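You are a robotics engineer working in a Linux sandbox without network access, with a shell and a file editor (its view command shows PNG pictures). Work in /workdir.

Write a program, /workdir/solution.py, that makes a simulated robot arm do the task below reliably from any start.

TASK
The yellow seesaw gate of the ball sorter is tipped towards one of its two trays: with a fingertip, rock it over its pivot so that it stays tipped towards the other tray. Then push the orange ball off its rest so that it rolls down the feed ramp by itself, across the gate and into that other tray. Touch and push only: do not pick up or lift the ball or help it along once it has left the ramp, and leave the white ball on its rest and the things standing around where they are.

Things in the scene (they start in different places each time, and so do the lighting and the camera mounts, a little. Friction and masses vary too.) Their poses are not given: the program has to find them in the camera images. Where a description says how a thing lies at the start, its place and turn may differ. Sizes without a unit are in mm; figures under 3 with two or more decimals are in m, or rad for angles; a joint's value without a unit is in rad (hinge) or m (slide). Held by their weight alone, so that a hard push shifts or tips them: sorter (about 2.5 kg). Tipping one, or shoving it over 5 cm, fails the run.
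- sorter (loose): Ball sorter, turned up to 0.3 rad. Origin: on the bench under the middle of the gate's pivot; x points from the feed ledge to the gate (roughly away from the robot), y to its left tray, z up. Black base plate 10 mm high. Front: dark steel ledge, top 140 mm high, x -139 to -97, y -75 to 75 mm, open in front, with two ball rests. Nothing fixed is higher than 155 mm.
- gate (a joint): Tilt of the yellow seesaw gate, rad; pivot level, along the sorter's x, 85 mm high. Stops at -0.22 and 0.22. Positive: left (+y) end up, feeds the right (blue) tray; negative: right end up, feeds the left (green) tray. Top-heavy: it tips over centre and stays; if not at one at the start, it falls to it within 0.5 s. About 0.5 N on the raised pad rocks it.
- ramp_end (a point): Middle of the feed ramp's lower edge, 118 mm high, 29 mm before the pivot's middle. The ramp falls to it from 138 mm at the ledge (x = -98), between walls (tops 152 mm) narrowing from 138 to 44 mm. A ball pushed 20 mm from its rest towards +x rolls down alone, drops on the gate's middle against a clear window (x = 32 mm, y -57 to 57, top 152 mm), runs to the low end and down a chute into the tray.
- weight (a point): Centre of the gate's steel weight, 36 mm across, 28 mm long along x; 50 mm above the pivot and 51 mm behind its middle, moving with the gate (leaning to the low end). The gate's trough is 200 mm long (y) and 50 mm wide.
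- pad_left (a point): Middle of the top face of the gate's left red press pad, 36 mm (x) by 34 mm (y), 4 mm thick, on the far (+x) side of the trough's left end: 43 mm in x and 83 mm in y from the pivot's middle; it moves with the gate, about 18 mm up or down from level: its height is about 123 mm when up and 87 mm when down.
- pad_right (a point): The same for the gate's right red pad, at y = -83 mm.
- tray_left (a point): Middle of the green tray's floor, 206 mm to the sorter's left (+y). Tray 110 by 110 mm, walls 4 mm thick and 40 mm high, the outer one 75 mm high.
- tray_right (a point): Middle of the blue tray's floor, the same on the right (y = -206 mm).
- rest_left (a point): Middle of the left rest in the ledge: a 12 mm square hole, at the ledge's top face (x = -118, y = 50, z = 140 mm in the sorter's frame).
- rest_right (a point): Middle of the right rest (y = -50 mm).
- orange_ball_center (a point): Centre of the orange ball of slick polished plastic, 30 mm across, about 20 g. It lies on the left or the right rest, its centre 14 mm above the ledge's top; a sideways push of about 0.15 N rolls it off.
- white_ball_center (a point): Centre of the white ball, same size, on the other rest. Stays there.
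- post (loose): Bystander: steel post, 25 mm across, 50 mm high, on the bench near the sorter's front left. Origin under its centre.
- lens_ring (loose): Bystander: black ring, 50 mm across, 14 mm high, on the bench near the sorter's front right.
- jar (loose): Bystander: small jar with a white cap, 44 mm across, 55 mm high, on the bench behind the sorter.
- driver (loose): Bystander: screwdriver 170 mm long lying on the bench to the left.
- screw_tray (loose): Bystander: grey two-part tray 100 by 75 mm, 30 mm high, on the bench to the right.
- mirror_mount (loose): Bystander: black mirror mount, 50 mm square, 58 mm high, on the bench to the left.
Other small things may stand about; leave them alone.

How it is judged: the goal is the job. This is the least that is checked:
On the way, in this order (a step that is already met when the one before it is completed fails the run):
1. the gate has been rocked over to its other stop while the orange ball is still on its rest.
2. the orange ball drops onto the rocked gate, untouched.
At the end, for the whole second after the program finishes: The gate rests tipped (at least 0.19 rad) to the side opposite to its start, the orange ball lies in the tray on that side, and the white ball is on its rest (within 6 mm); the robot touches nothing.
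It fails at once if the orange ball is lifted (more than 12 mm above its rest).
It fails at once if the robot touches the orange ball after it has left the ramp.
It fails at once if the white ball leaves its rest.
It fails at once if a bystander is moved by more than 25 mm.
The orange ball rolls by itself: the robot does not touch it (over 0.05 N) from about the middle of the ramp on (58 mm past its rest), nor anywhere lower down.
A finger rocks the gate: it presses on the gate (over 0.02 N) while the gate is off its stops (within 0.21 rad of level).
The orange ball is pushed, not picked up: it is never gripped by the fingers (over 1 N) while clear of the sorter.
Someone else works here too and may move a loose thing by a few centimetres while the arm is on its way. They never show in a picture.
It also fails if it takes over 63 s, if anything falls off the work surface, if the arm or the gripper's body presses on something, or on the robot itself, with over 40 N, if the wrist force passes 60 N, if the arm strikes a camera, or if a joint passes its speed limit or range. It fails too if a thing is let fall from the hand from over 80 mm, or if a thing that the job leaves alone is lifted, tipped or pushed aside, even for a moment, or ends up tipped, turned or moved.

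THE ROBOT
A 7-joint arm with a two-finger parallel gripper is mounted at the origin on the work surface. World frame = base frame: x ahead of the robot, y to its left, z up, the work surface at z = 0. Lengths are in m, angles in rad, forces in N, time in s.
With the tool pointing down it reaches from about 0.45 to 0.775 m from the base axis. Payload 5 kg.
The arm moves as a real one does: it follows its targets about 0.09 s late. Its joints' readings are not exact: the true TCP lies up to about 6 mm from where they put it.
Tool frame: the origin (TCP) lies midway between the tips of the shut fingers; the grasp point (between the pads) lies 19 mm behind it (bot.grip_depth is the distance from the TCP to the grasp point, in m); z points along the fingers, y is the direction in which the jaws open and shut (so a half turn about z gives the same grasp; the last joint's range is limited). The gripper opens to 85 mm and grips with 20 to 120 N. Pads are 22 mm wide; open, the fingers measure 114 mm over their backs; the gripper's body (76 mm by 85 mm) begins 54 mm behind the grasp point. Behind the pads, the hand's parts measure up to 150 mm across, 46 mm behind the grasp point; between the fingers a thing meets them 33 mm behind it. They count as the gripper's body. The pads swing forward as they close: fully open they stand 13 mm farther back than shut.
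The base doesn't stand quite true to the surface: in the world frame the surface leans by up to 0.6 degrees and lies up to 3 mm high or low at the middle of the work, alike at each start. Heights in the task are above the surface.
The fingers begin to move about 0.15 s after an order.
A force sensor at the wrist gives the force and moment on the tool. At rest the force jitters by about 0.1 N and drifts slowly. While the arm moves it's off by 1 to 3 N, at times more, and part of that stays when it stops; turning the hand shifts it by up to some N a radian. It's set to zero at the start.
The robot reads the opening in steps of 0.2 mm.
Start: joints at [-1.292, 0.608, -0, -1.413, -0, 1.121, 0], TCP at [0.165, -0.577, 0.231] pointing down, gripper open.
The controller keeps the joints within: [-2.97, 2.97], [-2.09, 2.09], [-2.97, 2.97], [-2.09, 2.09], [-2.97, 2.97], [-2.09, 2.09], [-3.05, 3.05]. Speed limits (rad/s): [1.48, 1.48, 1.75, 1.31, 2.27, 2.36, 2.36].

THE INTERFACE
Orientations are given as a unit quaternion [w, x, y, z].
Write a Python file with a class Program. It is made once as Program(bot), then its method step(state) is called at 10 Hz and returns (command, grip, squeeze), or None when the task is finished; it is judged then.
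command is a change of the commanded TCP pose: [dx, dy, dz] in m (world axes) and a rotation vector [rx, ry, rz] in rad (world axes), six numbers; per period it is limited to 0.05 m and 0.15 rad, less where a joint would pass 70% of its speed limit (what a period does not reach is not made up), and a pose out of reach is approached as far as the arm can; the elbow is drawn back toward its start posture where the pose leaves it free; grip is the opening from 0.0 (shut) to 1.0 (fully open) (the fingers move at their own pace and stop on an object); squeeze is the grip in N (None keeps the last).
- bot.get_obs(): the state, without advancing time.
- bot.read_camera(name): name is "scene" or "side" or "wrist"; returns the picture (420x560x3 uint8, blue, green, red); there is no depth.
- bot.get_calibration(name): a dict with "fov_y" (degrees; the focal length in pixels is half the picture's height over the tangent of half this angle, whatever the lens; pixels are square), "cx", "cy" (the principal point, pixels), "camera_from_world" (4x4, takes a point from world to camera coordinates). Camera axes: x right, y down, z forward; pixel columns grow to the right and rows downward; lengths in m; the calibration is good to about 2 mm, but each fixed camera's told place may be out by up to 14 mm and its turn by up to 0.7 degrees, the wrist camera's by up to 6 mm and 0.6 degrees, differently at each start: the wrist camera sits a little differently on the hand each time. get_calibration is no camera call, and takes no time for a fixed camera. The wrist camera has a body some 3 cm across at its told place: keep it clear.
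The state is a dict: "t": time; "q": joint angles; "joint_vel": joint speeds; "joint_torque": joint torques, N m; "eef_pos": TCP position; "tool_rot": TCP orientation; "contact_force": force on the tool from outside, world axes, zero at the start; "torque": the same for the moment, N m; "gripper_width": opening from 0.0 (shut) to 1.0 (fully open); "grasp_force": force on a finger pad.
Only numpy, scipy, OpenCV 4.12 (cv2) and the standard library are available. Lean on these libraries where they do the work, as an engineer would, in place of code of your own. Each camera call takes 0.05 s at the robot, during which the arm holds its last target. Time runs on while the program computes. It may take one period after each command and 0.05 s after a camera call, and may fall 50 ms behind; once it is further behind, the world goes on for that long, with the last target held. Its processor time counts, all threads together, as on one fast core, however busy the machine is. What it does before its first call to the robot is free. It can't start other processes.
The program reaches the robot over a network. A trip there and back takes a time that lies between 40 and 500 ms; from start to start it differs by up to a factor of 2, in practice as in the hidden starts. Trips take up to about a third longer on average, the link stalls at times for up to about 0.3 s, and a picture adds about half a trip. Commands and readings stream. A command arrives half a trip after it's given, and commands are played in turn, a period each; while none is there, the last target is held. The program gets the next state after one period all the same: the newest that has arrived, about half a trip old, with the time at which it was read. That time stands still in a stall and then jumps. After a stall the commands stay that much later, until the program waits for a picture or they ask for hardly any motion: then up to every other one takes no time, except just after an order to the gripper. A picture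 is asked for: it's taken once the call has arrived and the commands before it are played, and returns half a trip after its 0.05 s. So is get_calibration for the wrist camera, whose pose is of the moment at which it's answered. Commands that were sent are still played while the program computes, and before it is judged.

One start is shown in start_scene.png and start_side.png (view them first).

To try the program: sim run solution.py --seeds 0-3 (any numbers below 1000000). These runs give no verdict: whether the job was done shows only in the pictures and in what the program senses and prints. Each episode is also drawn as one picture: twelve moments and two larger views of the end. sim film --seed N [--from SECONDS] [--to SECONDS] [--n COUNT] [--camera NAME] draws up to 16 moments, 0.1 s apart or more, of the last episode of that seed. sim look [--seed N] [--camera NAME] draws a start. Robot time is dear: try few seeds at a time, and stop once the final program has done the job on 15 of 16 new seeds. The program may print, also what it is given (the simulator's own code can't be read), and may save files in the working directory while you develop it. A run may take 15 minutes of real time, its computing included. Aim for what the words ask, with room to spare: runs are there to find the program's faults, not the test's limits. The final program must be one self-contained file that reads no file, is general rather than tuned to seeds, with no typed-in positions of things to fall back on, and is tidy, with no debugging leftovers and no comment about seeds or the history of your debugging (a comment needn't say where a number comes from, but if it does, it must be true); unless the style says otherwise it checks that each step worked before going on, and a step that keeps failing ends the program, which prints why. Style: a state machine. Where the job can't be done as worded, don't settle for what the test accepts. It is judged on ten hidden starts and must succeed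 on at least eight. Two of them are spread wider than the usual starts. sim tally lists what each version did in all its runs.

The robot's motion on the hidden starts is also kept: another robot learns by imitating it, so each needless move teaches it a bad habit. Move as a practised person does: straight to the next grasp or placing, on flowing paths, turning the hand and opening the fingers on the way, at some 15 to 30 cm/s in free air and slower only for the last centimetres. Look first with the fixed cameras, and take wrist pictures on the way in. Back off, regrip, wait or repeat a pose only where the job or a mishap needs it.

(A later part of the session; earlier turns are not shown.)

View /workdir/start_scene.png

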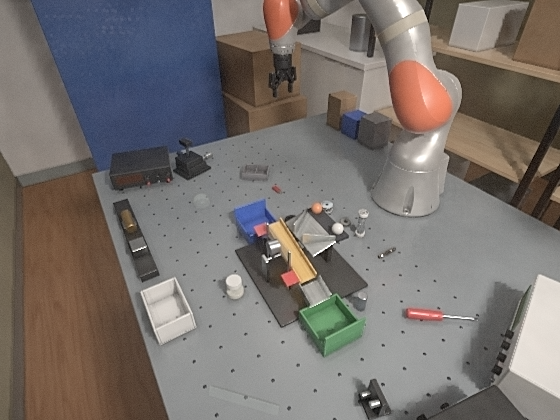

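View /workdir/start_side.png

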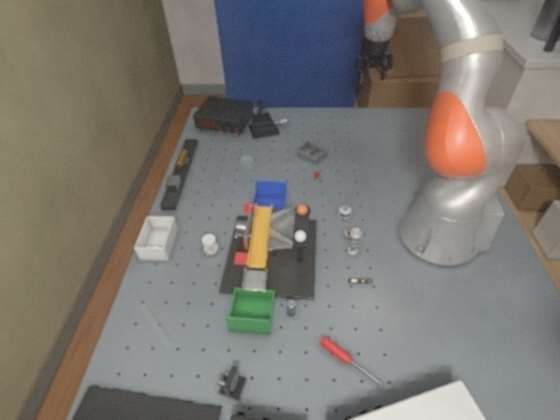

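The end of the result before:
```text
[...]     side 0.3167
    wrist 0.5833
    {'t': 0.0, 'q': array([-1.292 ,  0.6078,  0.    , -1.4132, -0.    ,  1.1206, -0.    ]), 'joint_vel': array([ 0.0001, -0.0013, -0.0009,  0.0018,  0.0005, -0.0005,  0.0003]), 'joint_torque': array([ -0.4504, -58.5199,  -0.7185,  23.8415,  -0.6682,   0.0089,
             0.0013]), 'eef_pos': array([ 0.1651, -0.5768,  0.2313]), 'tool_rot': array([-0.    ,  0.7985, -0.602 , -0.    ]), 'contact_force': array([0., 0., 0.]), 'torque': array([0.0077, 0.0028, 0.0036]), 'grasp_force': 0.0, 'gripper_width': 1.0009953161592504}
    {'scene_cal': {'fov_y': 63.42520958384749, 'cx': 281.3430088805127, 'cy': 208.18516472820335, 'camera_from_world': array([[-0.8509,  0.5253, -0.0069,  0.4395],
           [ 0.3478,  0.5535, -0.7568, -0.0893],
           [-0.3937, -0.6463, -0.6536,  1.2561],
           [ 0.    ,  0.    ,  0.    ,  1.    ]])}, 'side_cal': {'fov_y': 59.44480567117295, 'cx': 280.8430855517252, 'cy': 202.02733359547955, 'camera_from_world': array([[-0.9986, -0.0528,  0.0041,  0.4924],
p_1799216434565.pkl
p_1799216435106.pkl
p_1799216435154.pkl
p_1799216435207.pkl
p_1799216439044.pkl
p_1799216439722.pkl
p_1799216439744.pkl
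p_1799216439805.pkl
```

```bash
cd /workdir; cat > v.py <<'E'
import pickle,glob,cv2,numpy as np
from scipy.spatial.transform import Rotation as R
np.set_printoptions(precision=4,suppress=True)
D=[pickle.load(open(f,'rb')) for f in sorted(glob.glob('data/p_*'))]
for k in (0,1):
    cv2.imwrite('z%d.png'%k,cv2.vconcat([cv2.hconcat([d[c] for d in D[4*k:4*k+4]]) for c in('scene','side')]))
d=D[0];q=d['st']['tool_rot'];T=np.eye(4);T[:3,:3]=R.from_quat(q,scalar_first=True).as_matrix();T[:3,3]=d['st']['eef_pos']
print(T);print(np.linalg.inv(d['wrist_cal']['camera_from_world']@T))
for c in('scene','side'):print(np.linalg.inv(d[c+'_cal']['camera_from_world'])[:3,3])
E
python3 v.py
```

View /workdir/z0.png

View /workdir/z1.png

```text
[[ 0.2752 -0.9614 -0.      0.1651]
 [-0.9614 -0.2752  0.     -0.5768]
 [-0.     -0.     -1.      0.2313]
 [ 0.      0.      0.      1.    ]]
[[-0.0004 -0.9524 -0.305   0.0781]
 [ 1.     -0.0002 -0.0005 -0.0086]
 [ 0.0004 -0.305   0.9524 -0.1425]
 [ 0.      0.      0.      1.    ]]
[0.9026 0.6104 0.719 ]
[0.4577 0.8018 0.9129]
```

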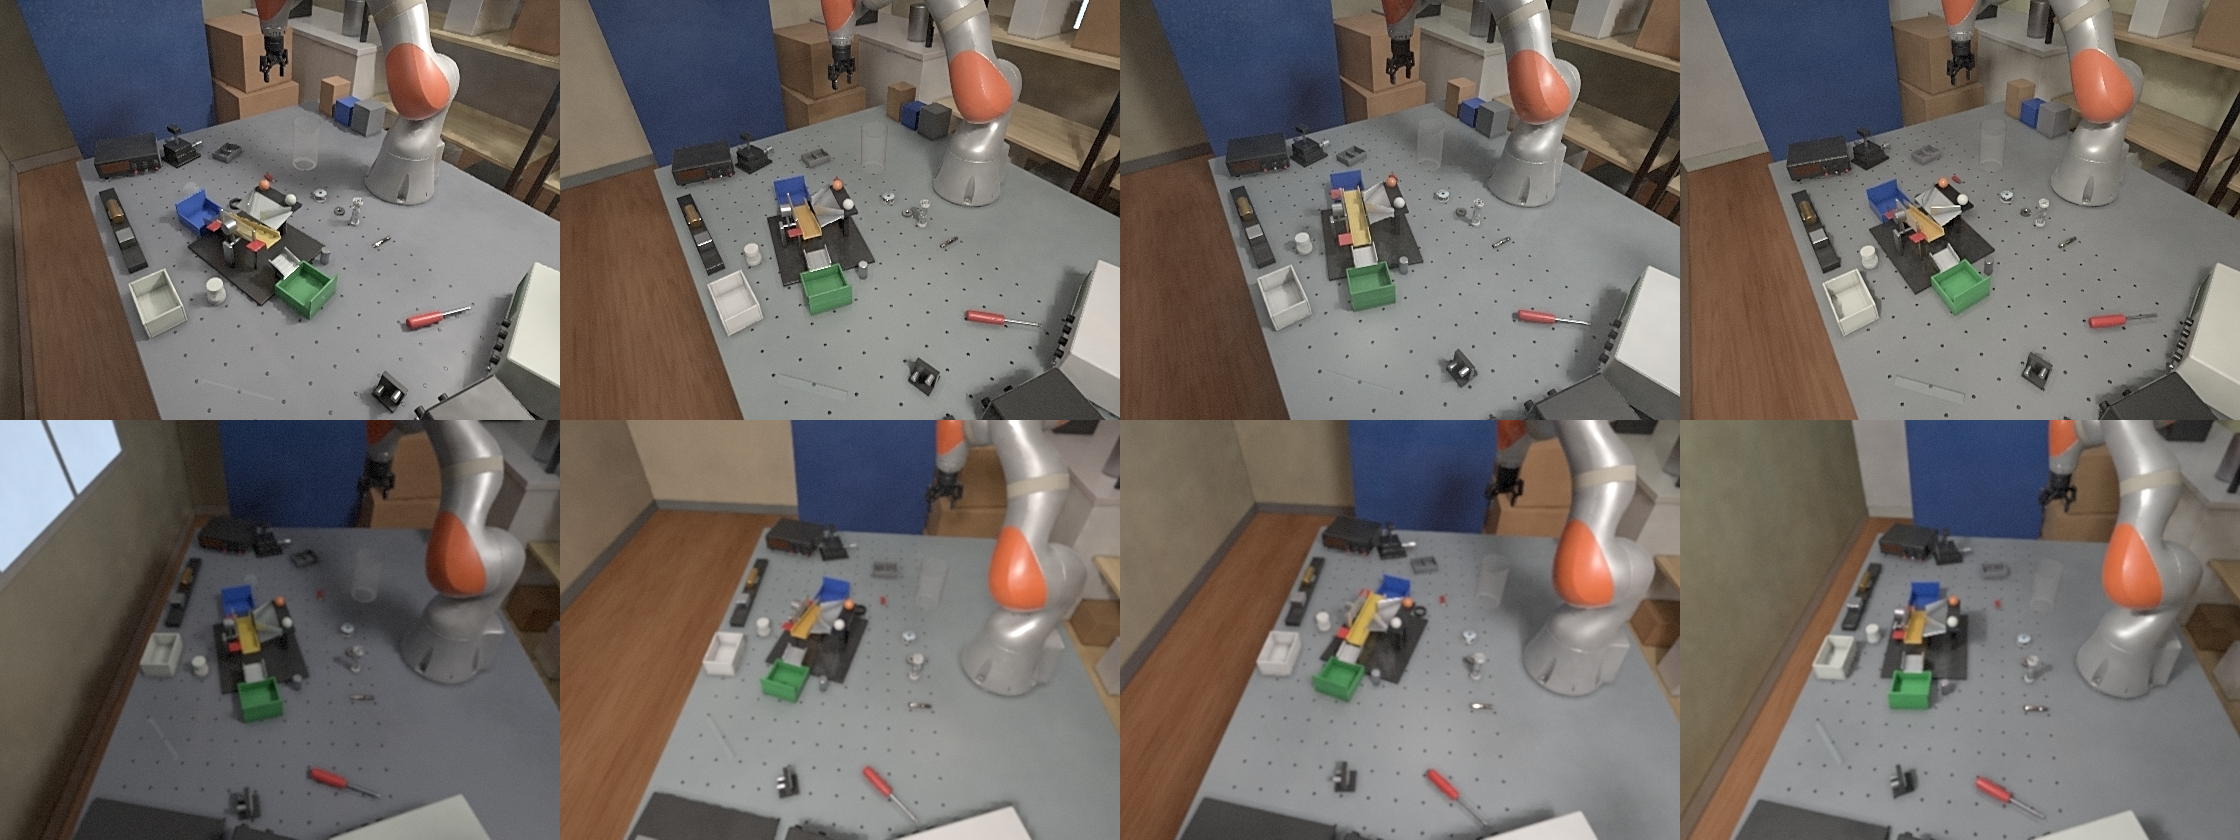

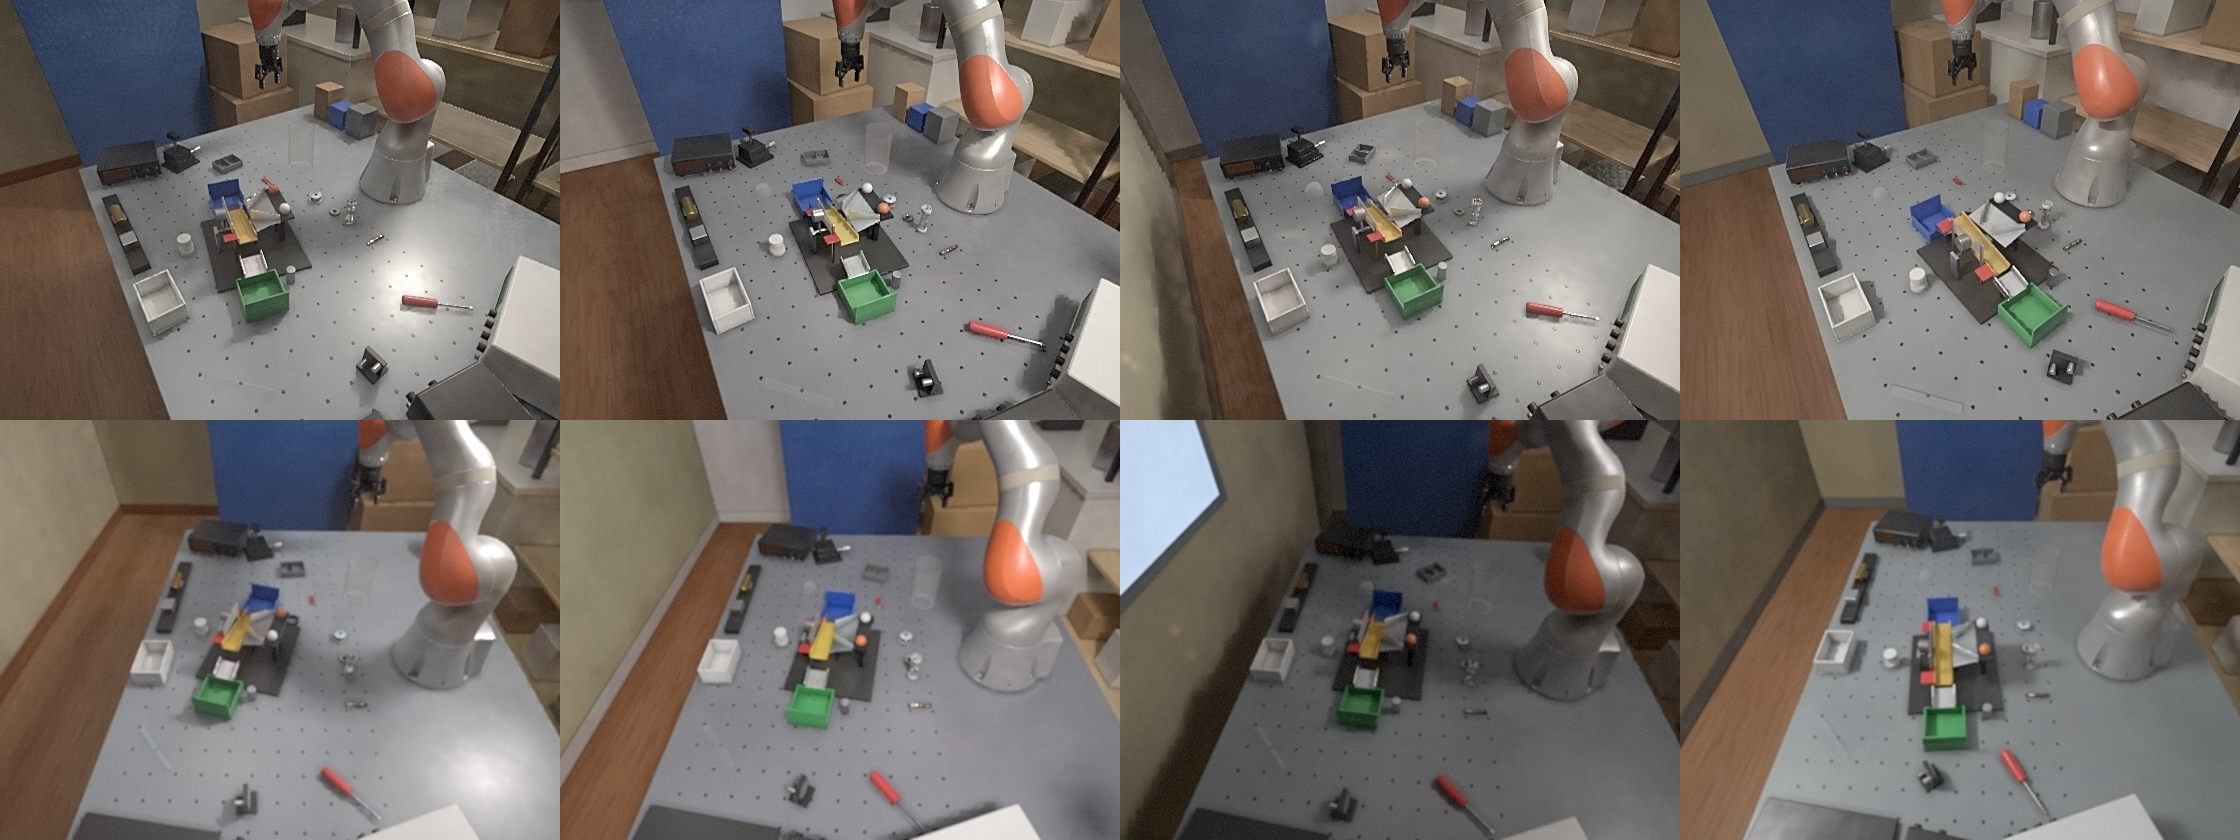

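```bash
cd /workdir; cat > v.py <<'E'
import pickle,glob,cv2,numpy as np
np.set_printoptions(precision=3,suppress=True)
D=[pickle.load(open(f,'rb')) for f in sorted(glob.glob('data/p_*'))]
def masks(im):
    h,s,v=cv2.split(cv2.cvtColor(cv2.GaussianBlur(im,(3,3),0),cv2.COLOR_BGR2HSV))
    return dict(green=(h>45)&(h<85)&(s>90)&(v>25),blue=(h>100)&(h<130)&(s>120)&(v>25),red=((h<5)|(h>170))&(s>100)&(v>45),orange=(h>=5)&(h<15)&(s>100)&(v>60),yellow=(h>=15)&(h<35)&(s>90)&(v>50))
col=dict(green=(0,255,0),blue=(255,0,0),red=(0,0,255),orange=(255,0,255),yellow=(0,255,255))
rows=[]
for c,(x,y) in(('scene',(165,160)),('side',(175,145))):
  for k in (0,1):
    r=[];r2=[]
    for d in D[4*k:4*k+4]:
        im=d[c];o=im//3
        for n,m in masks(im).items():o[m]=col[n]
        r.append(np.hstack([im[y:y+190,x:x+190],o[y:y+190,x:x+190]]))
    rows.append(np.hstack(r))
cv2.imwrite('z.png',cv2.resize(np.vstack(rows),None,fx=1.3,fy=1.3))
for d in D:
  for c in('scene','side'):
    cal=d[c+'_cal'];f=210/np.tan(np.radians(cal['fov_y']/2));T=np.linalg.inv(cal['camera_from_world'])
    m=masks(d[c]);out=[]
    for n in('green','blue'):
        k,l,st,ce=cv2.connectedComponentsWithStats(m[n].astype('u1'))
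        for i in range(1,k):
            if st[i,4]<100:continue
            r=T[:3,:3]@[(ce[i,0]-cal['cx'])/f,(ce[i,1]-cal['cy'])/f,1];p=T[:3,3]+r*(0.03-T[2,3])/r[2]
            if .3<p[0]<.9 and abs(p[1])<.5:out.append(p)
    print(c,len(out),(out[0]+out[1])/2,np.linalg.norm(out[0]-out[1]),np.arctan2(out[1][0]-out[0][0],out[0][1]-out[1][1]))
cv2.imwrite('z0.png',np.vstack([np.hstack([d['wrist'] for d in D[4*k:4*k+4]]) for k in(0,1)]))
E
python3 v.py
```

View /workdir/z.png

View /workdir/z0.png

```text
scene 3 [0.592 0.209 0.03 ] 0.0770224519461004 2.1197053832947637
side 2 [ 0.619 -0.007  0.03 ] 0.45036406679903906 0.26331408748822394
scene 2 [ 0.614 -0.077  0.03 ] 0.41259871448892765 -0.24252982966976244
side 2 [ 0.641 -0.065  0.03 ] 0.45293474505399606 -0.23507729232001734
scene 2 [ 0.606 -0.128  0.03 ] 0.4397603546118714 -0.3314058343938795
side 2 [ 0.618 -0.077  0.03 ] 0.45891087445079864 -0.2767264940985486
scene 2 [ 0.647 -0.072  0.03 ] 0.4562372775589441 0.051005794688369854
side 2 [ 0.648 -0.079  0.03 ] 0.4719684613899506 0.055803544805143615
scene 2 [ 0.605 -0.088  0.03 ] 0.4338603310668563 -0.24846664389639092
side 2 [ 0.615 -0.045  0.03 ] 0.43013316996361955 -0.24906659239818854
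scene 3 [0.577 0.207 0.03 ] 0.07797103123161483 2.6760917045114607
side 2 [ 0.555 -0.01   0.03 ] 0.449997335528077 -0.12202533686959117
scene 2 [ 0.587 -0.056  0.03 ] 0.4153839622236369 -0.07380477821572562
side 2 [ 0.581 -0.021  0.03 ] 0.4589021236054795 -0.07700133006739757
scene 2 [0.53  0.076 0.03 ] 0.4376510364329592 0.0937170321488901
side 2 [0.548 0.081 0.03 ] 0.4508600047689184 0.08960691475498861
```

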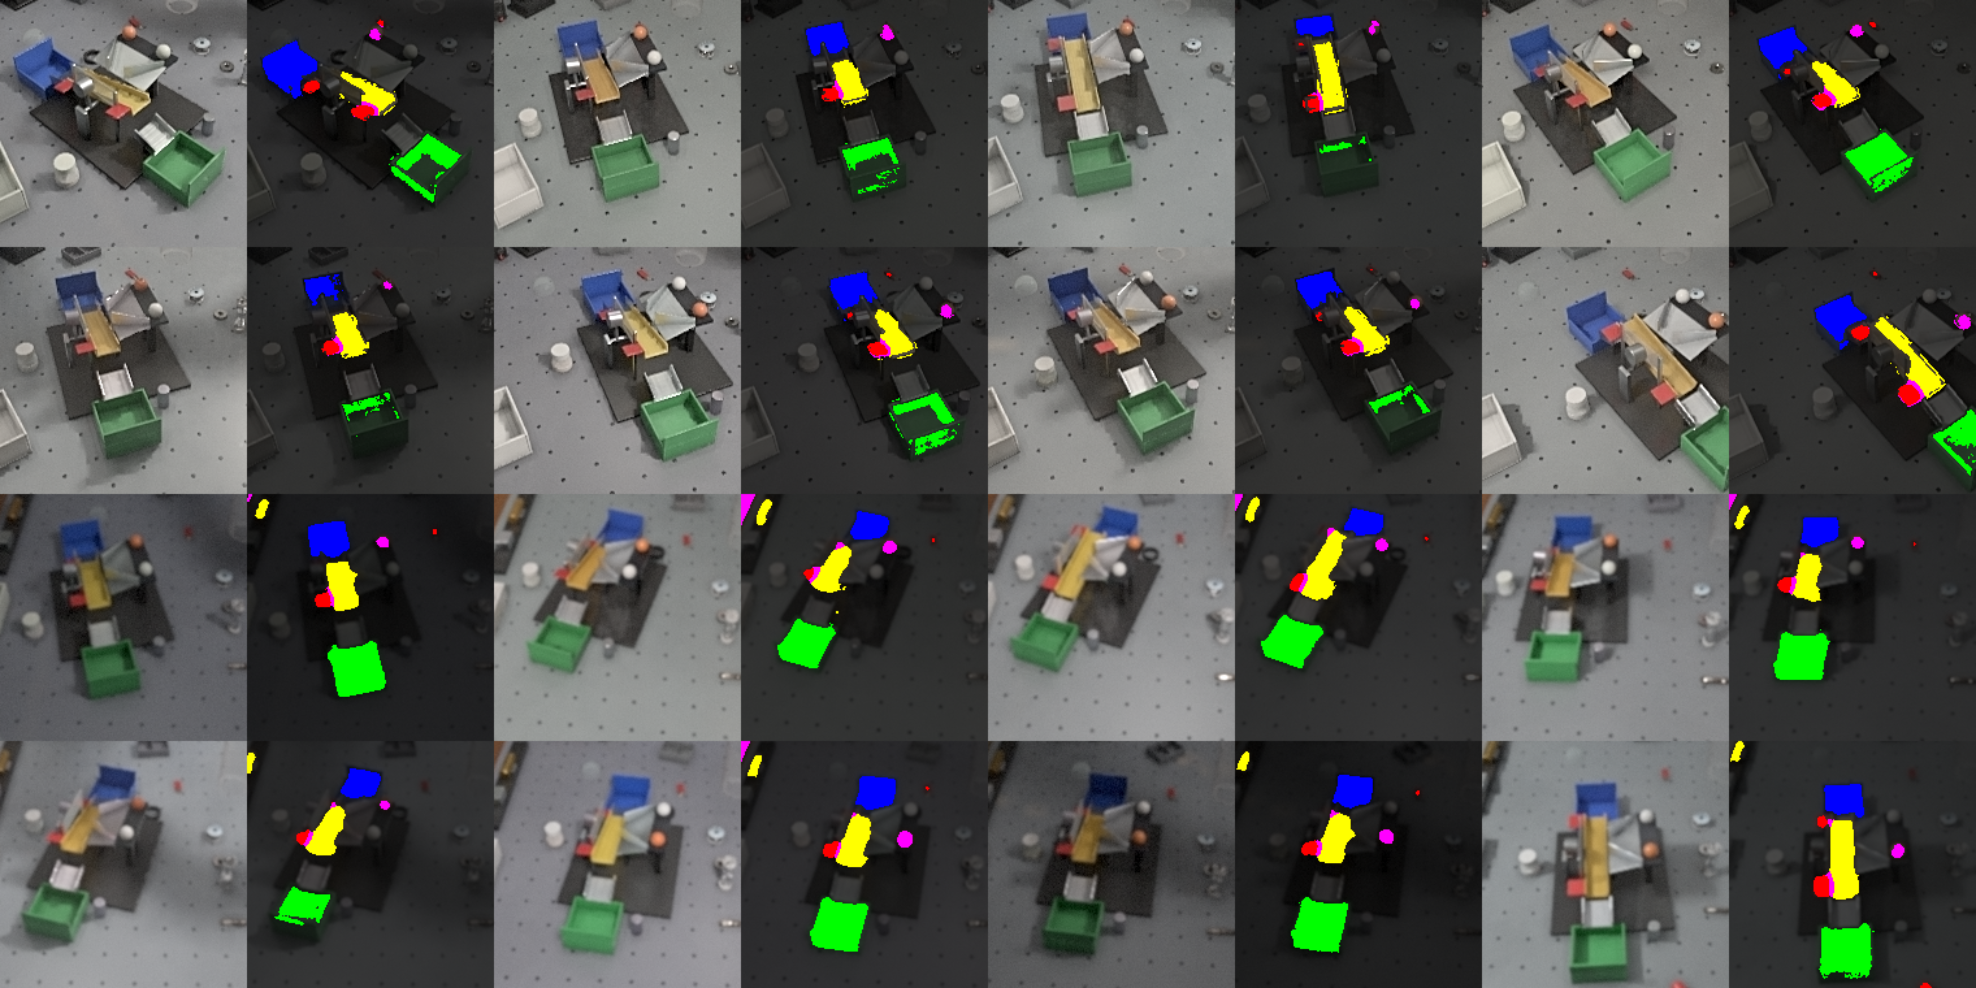

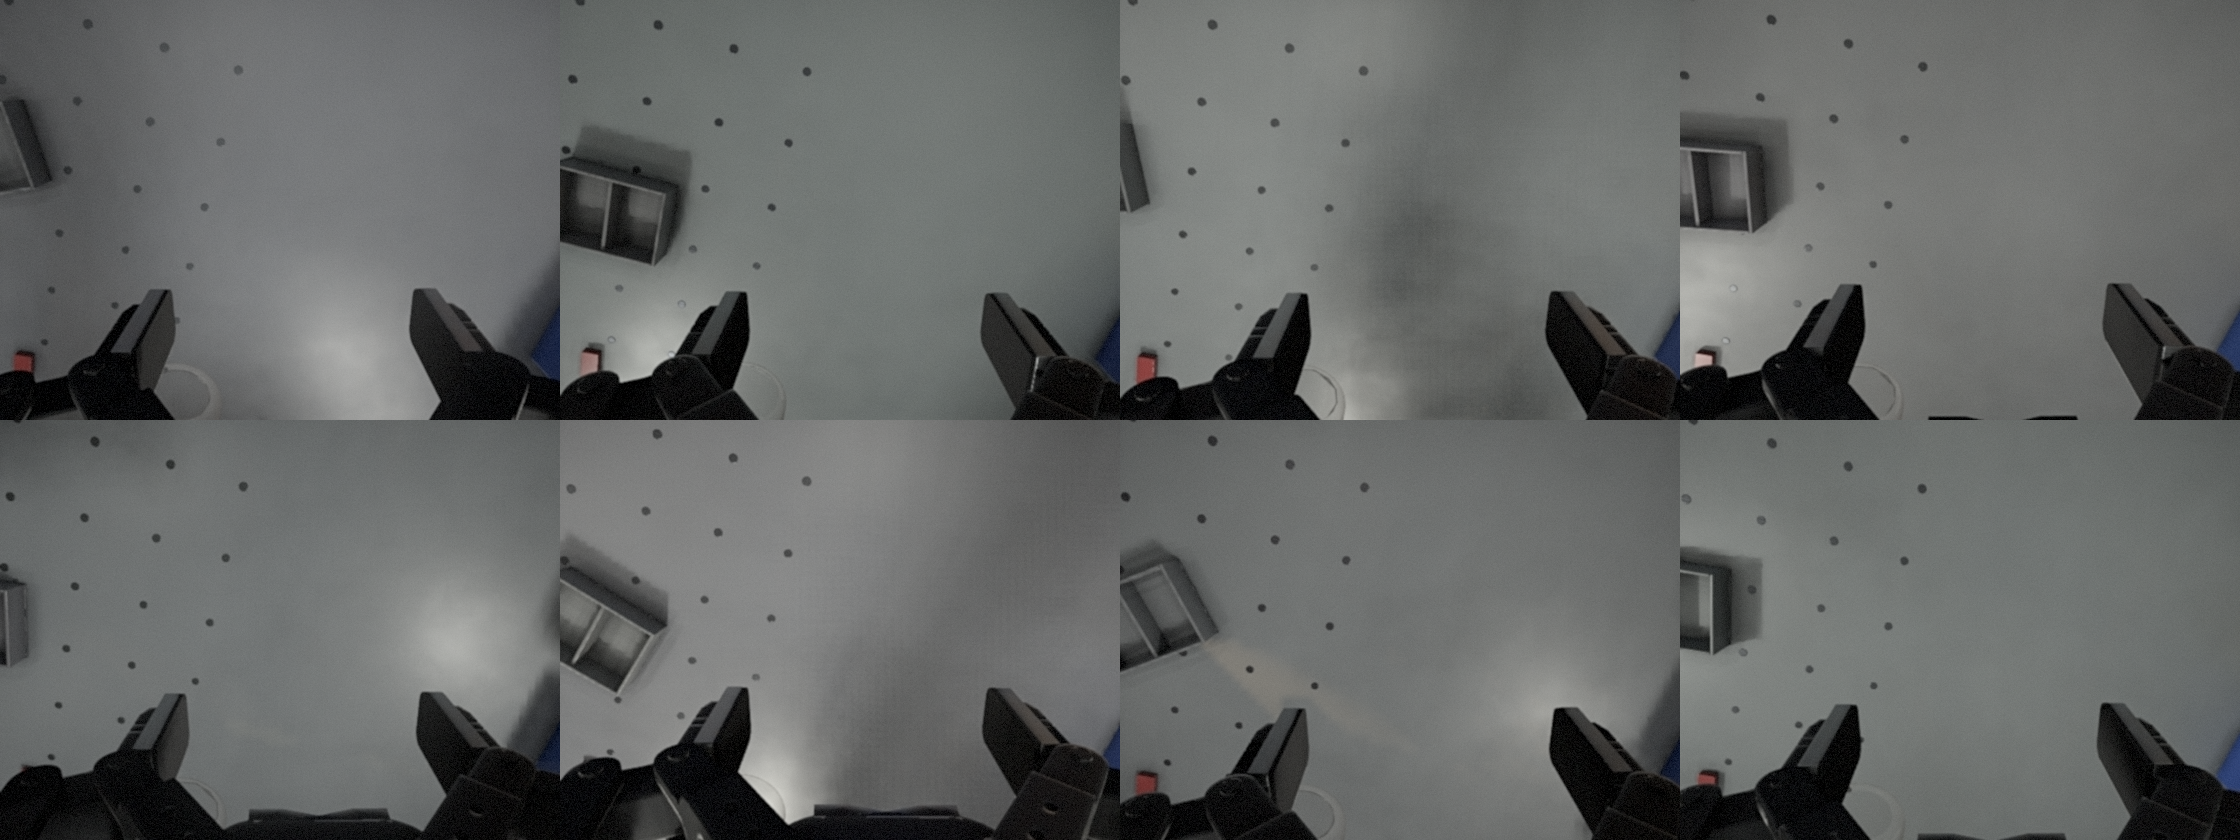

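```bash
cd /workdir; cat > probe2.py <<'E'
import numpy as np, pickle, time, cv2
from scipy.spatial.transform import Rotation as R
def coarse(im,cal):
    h,s,v=cv2.split(cv2.cvtColor(cv2.GaussianBlur(im,(3,3),0),cv2.COLOR_BGR2HSV))
    f=210/np.tan(np.radians(cal['fov_y']/2));T=np.linalg.inv(cal['camera_from_world']);out=[]
    for m in((h>45)&(h<85)&(s>60)&(v>25),(h>100)&(h<130)&(s>120)&(v>25)):
        k,l,st,ce=cv2.connectedComponentsWithStats(m.astype('u1'));c=[]
        for i in range(1,k):
            r=T[:3,:3]@[(ce[i,0]-cal['cx'])/f,(ce[i,1]-cal['cy'])/f,1];p=T[:3,3]+r*(0.045-T[2,3])/r[2]
            if .3<p[0]<.9 and abs(p[1])<.5:c.append((st[i,4],tuple(p)))
        out.append(np.array(max(c)[1]))
    return (out[0]+out[1])/2*[1,1,0],np.arctan2(out[1][0]-out[0][0],out[0][1]-out[1][1])
class Program:
    def __init__(s,bot): s.bot=bot; s.g=None
    def step(s,st):
        s.st=st
        if s.g is None: s.g=s.run()
        return next(s.g,None)
    def run(s):
        b=s.bot; d={'st':s.st,'views':[],'log':[]}
        for c in ('scene','side','wrist'):
            d[c]=b.read_camera(c); d[c+'_cal']=b.get_calibration(c)
        o,yaw=coarse(d['side'],d['side_cal']);print(o,yaw)
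        Z=R.from_euler('z',yaw);Rt=Z*R.from_matrix(np.array([[0,-1,0],[-1,0,0],[0,0,-1.]]))
        p=s.st['eef_pos'].copy();r=R.from_quat(s.st['tool_rot'],scalar_first=True)
        for w in([-.02,-.09,.28],[.046,-.088,.2],[.046,.088,.2],[-.02,0,.26],[-.06,.05,.22],[-.1,.05,.21],[-.1,-.05,.21]):
            g=o+Z.apply(w);n=int(np.linalg.norm(g-p)/.017)+4;u=np.linspace(0,1,n+1);u=np.diff(3*u*u-2*u**3)
            rv=(Rt*r.inv()).as_rotvec();c=p.copy()
            for k in u:
                c=c+(g-p)*k;d['log'].append((s.st,c))
                yield np.r_[(g-p)*k,rv*k],0.,20
            p=g;r=Rt
            im=b.read_camera('wrist');ob=b.get_obs();cal=b.get_calibration('wrist')
            for k in range(3): yield np.zeros(6),0.,20
            im2=b.read_camera('wrist')
            d['views'].append(dict(im=im,ob=ob,cal=cal,im2=im2,ob2=b.get_obs(),w=w))
            print(round(ob['t'],2),((ob['eef_pos']-g)*1e3).round(2),((b.get_obs()['eef_pos']-g)*1e3).round(2),ob['q'].round(2),ob['contact_force'].round(2))
        pickle.dump(d,open('data/v_%d.pkl'%int(time.time()*1000),'wb'))
E
sim run probe2.py --seeds 0-1
python3 -c "
import pickle,glob,cv2,numpy as np
for k,f in enumerate(sorted(glob.glob('data/v_*'))):
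    d=pickle.load(open(f,'rb'));I=[v['im'] for v in d['views']]+[d['scene']]
    cv2.imwrite('z%d.png'%k,np.vstack([np.hstack(I[:4]),np.hstack(I[4:])]))"
```

View /workdir/z0.png

View /workdir/z1.png

```text
seed 0: ran (16.03 s)
  peaks (forces smoothed over 0.04 s; joint_speed as a share of its limit): {'wrist_N': 1.38, 'joint_speed': 0.29}
  printed:
    [ 0.61410293 -0.06163541  0.        ] -0.27087756313569744
    4.49 [-0.14 -0.12 -0.03] [0. 0. 0.] [-0.28  0.54  0.05 -1.4  -0.03  1.21  1.61] [ 0.39  0.21 -0.32]
    6.13 [-0.43  0.11  0.31] [-0.  0.  0.] [-0.26  0.76  0.03 -1.23 -0.02  1.15  1.61] [ 0.38 -0.26 -0.87]
    8.18 [-0.11 -0.25 -0.03] [-0.  0. -0.] [ 0.    0.83  0.02 -1.11 -0.02  1.2   1.87] [ 0.44  0.29 -0.09]
    9.94 [ 0.38  0.16 -0.12] [-0.  0. -0.] [-0.1   0.57  0.01 -1.39 -0.    1.18  1.75] [-0.04 -0.38  0.17]
    11.39 [ 0.14 -0.3   0.26] [-0. -0.  0.] [-0.01  0.56  0.02 -1.53 -0.01  1.06  1.85] [-0.03  0.37 -0.26]
    12.63 [ 0.57 -0.13  0.2 ] [-0. -0. -0.] [ 0.01  0.49  0.01 -1.66 -0.01  0.99  1.87] [-0.48  0.32  0.16]
    14.19 [0.16 0.53 0.01] [-0.  0.  0.] [-0.15  0.45 -0.02 -1.73  0.01  0.96  1.67] [ 0.09 -1.13  0.03]
seed 1: ran (16.72 s)
  peaks (forces smoothed over 0.04 s; joint_speed as a share of its limit): {'wrist_N': 1.28, 'joint_speed': 0.3}
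  printed:
    [0.61605709 0.00706494 0.        ] 0.2627372226512923
    4.95 [-0.11 -0.08 -0.03] [0. 0. 0.] [-0.19  0.62  0.09 -1.26 -0.06  1.26  1.21] [ 0.22 -0.14  0.08]
    6.63 [-0.36 -0.03  0.21] [-0.  0.  0.] [-0.12  0.84  0.05 -1.09 -0.04  1.21  1.24] [ 0.69  0.39 -0.43]
    8.72 [ 0.08 -0.26  0.01] [-0.  0. -0.] [ 0.14  0.74  0.04 -1.27 -0.03  1.13  1.49] [-0.23  0.65 -0.18]
    10.5 [ 0.2   0.27 -0.15] [-0.   -0.01  0.  ] [-0.    0.57  0.01 -1.39 -0.01  1.18  1.32] [ 0.24 -0.02  0.43]
    11.99 [ 0.27 -0.16  0.25] [-0. -0.  0.] [ 0.06  0.51  0.02 -1.61 -0.01  1.03  1.39] [ 0.19 -0.11 -0.15]
    13.28 [0.39 0.08 0.15] [-0. -0. -0.] [ 0.05  0.44  0.01 -1.74 -0.01  0.96  1.37] [0.1  0.57 0.07]
    14.87 [-0.15  0.41 -0.02] [-0.  0.  0.] [-0.11  0.5  -0.02 -1.65  0.01  0.99  1.18] [ 0.   -0.32 -0.13]
seed 0 drawn, picture: /workdir/pics/film_10_0.png
seed 1 drawn, picture: /workdir/pics/film_10_1.png
2 run
```

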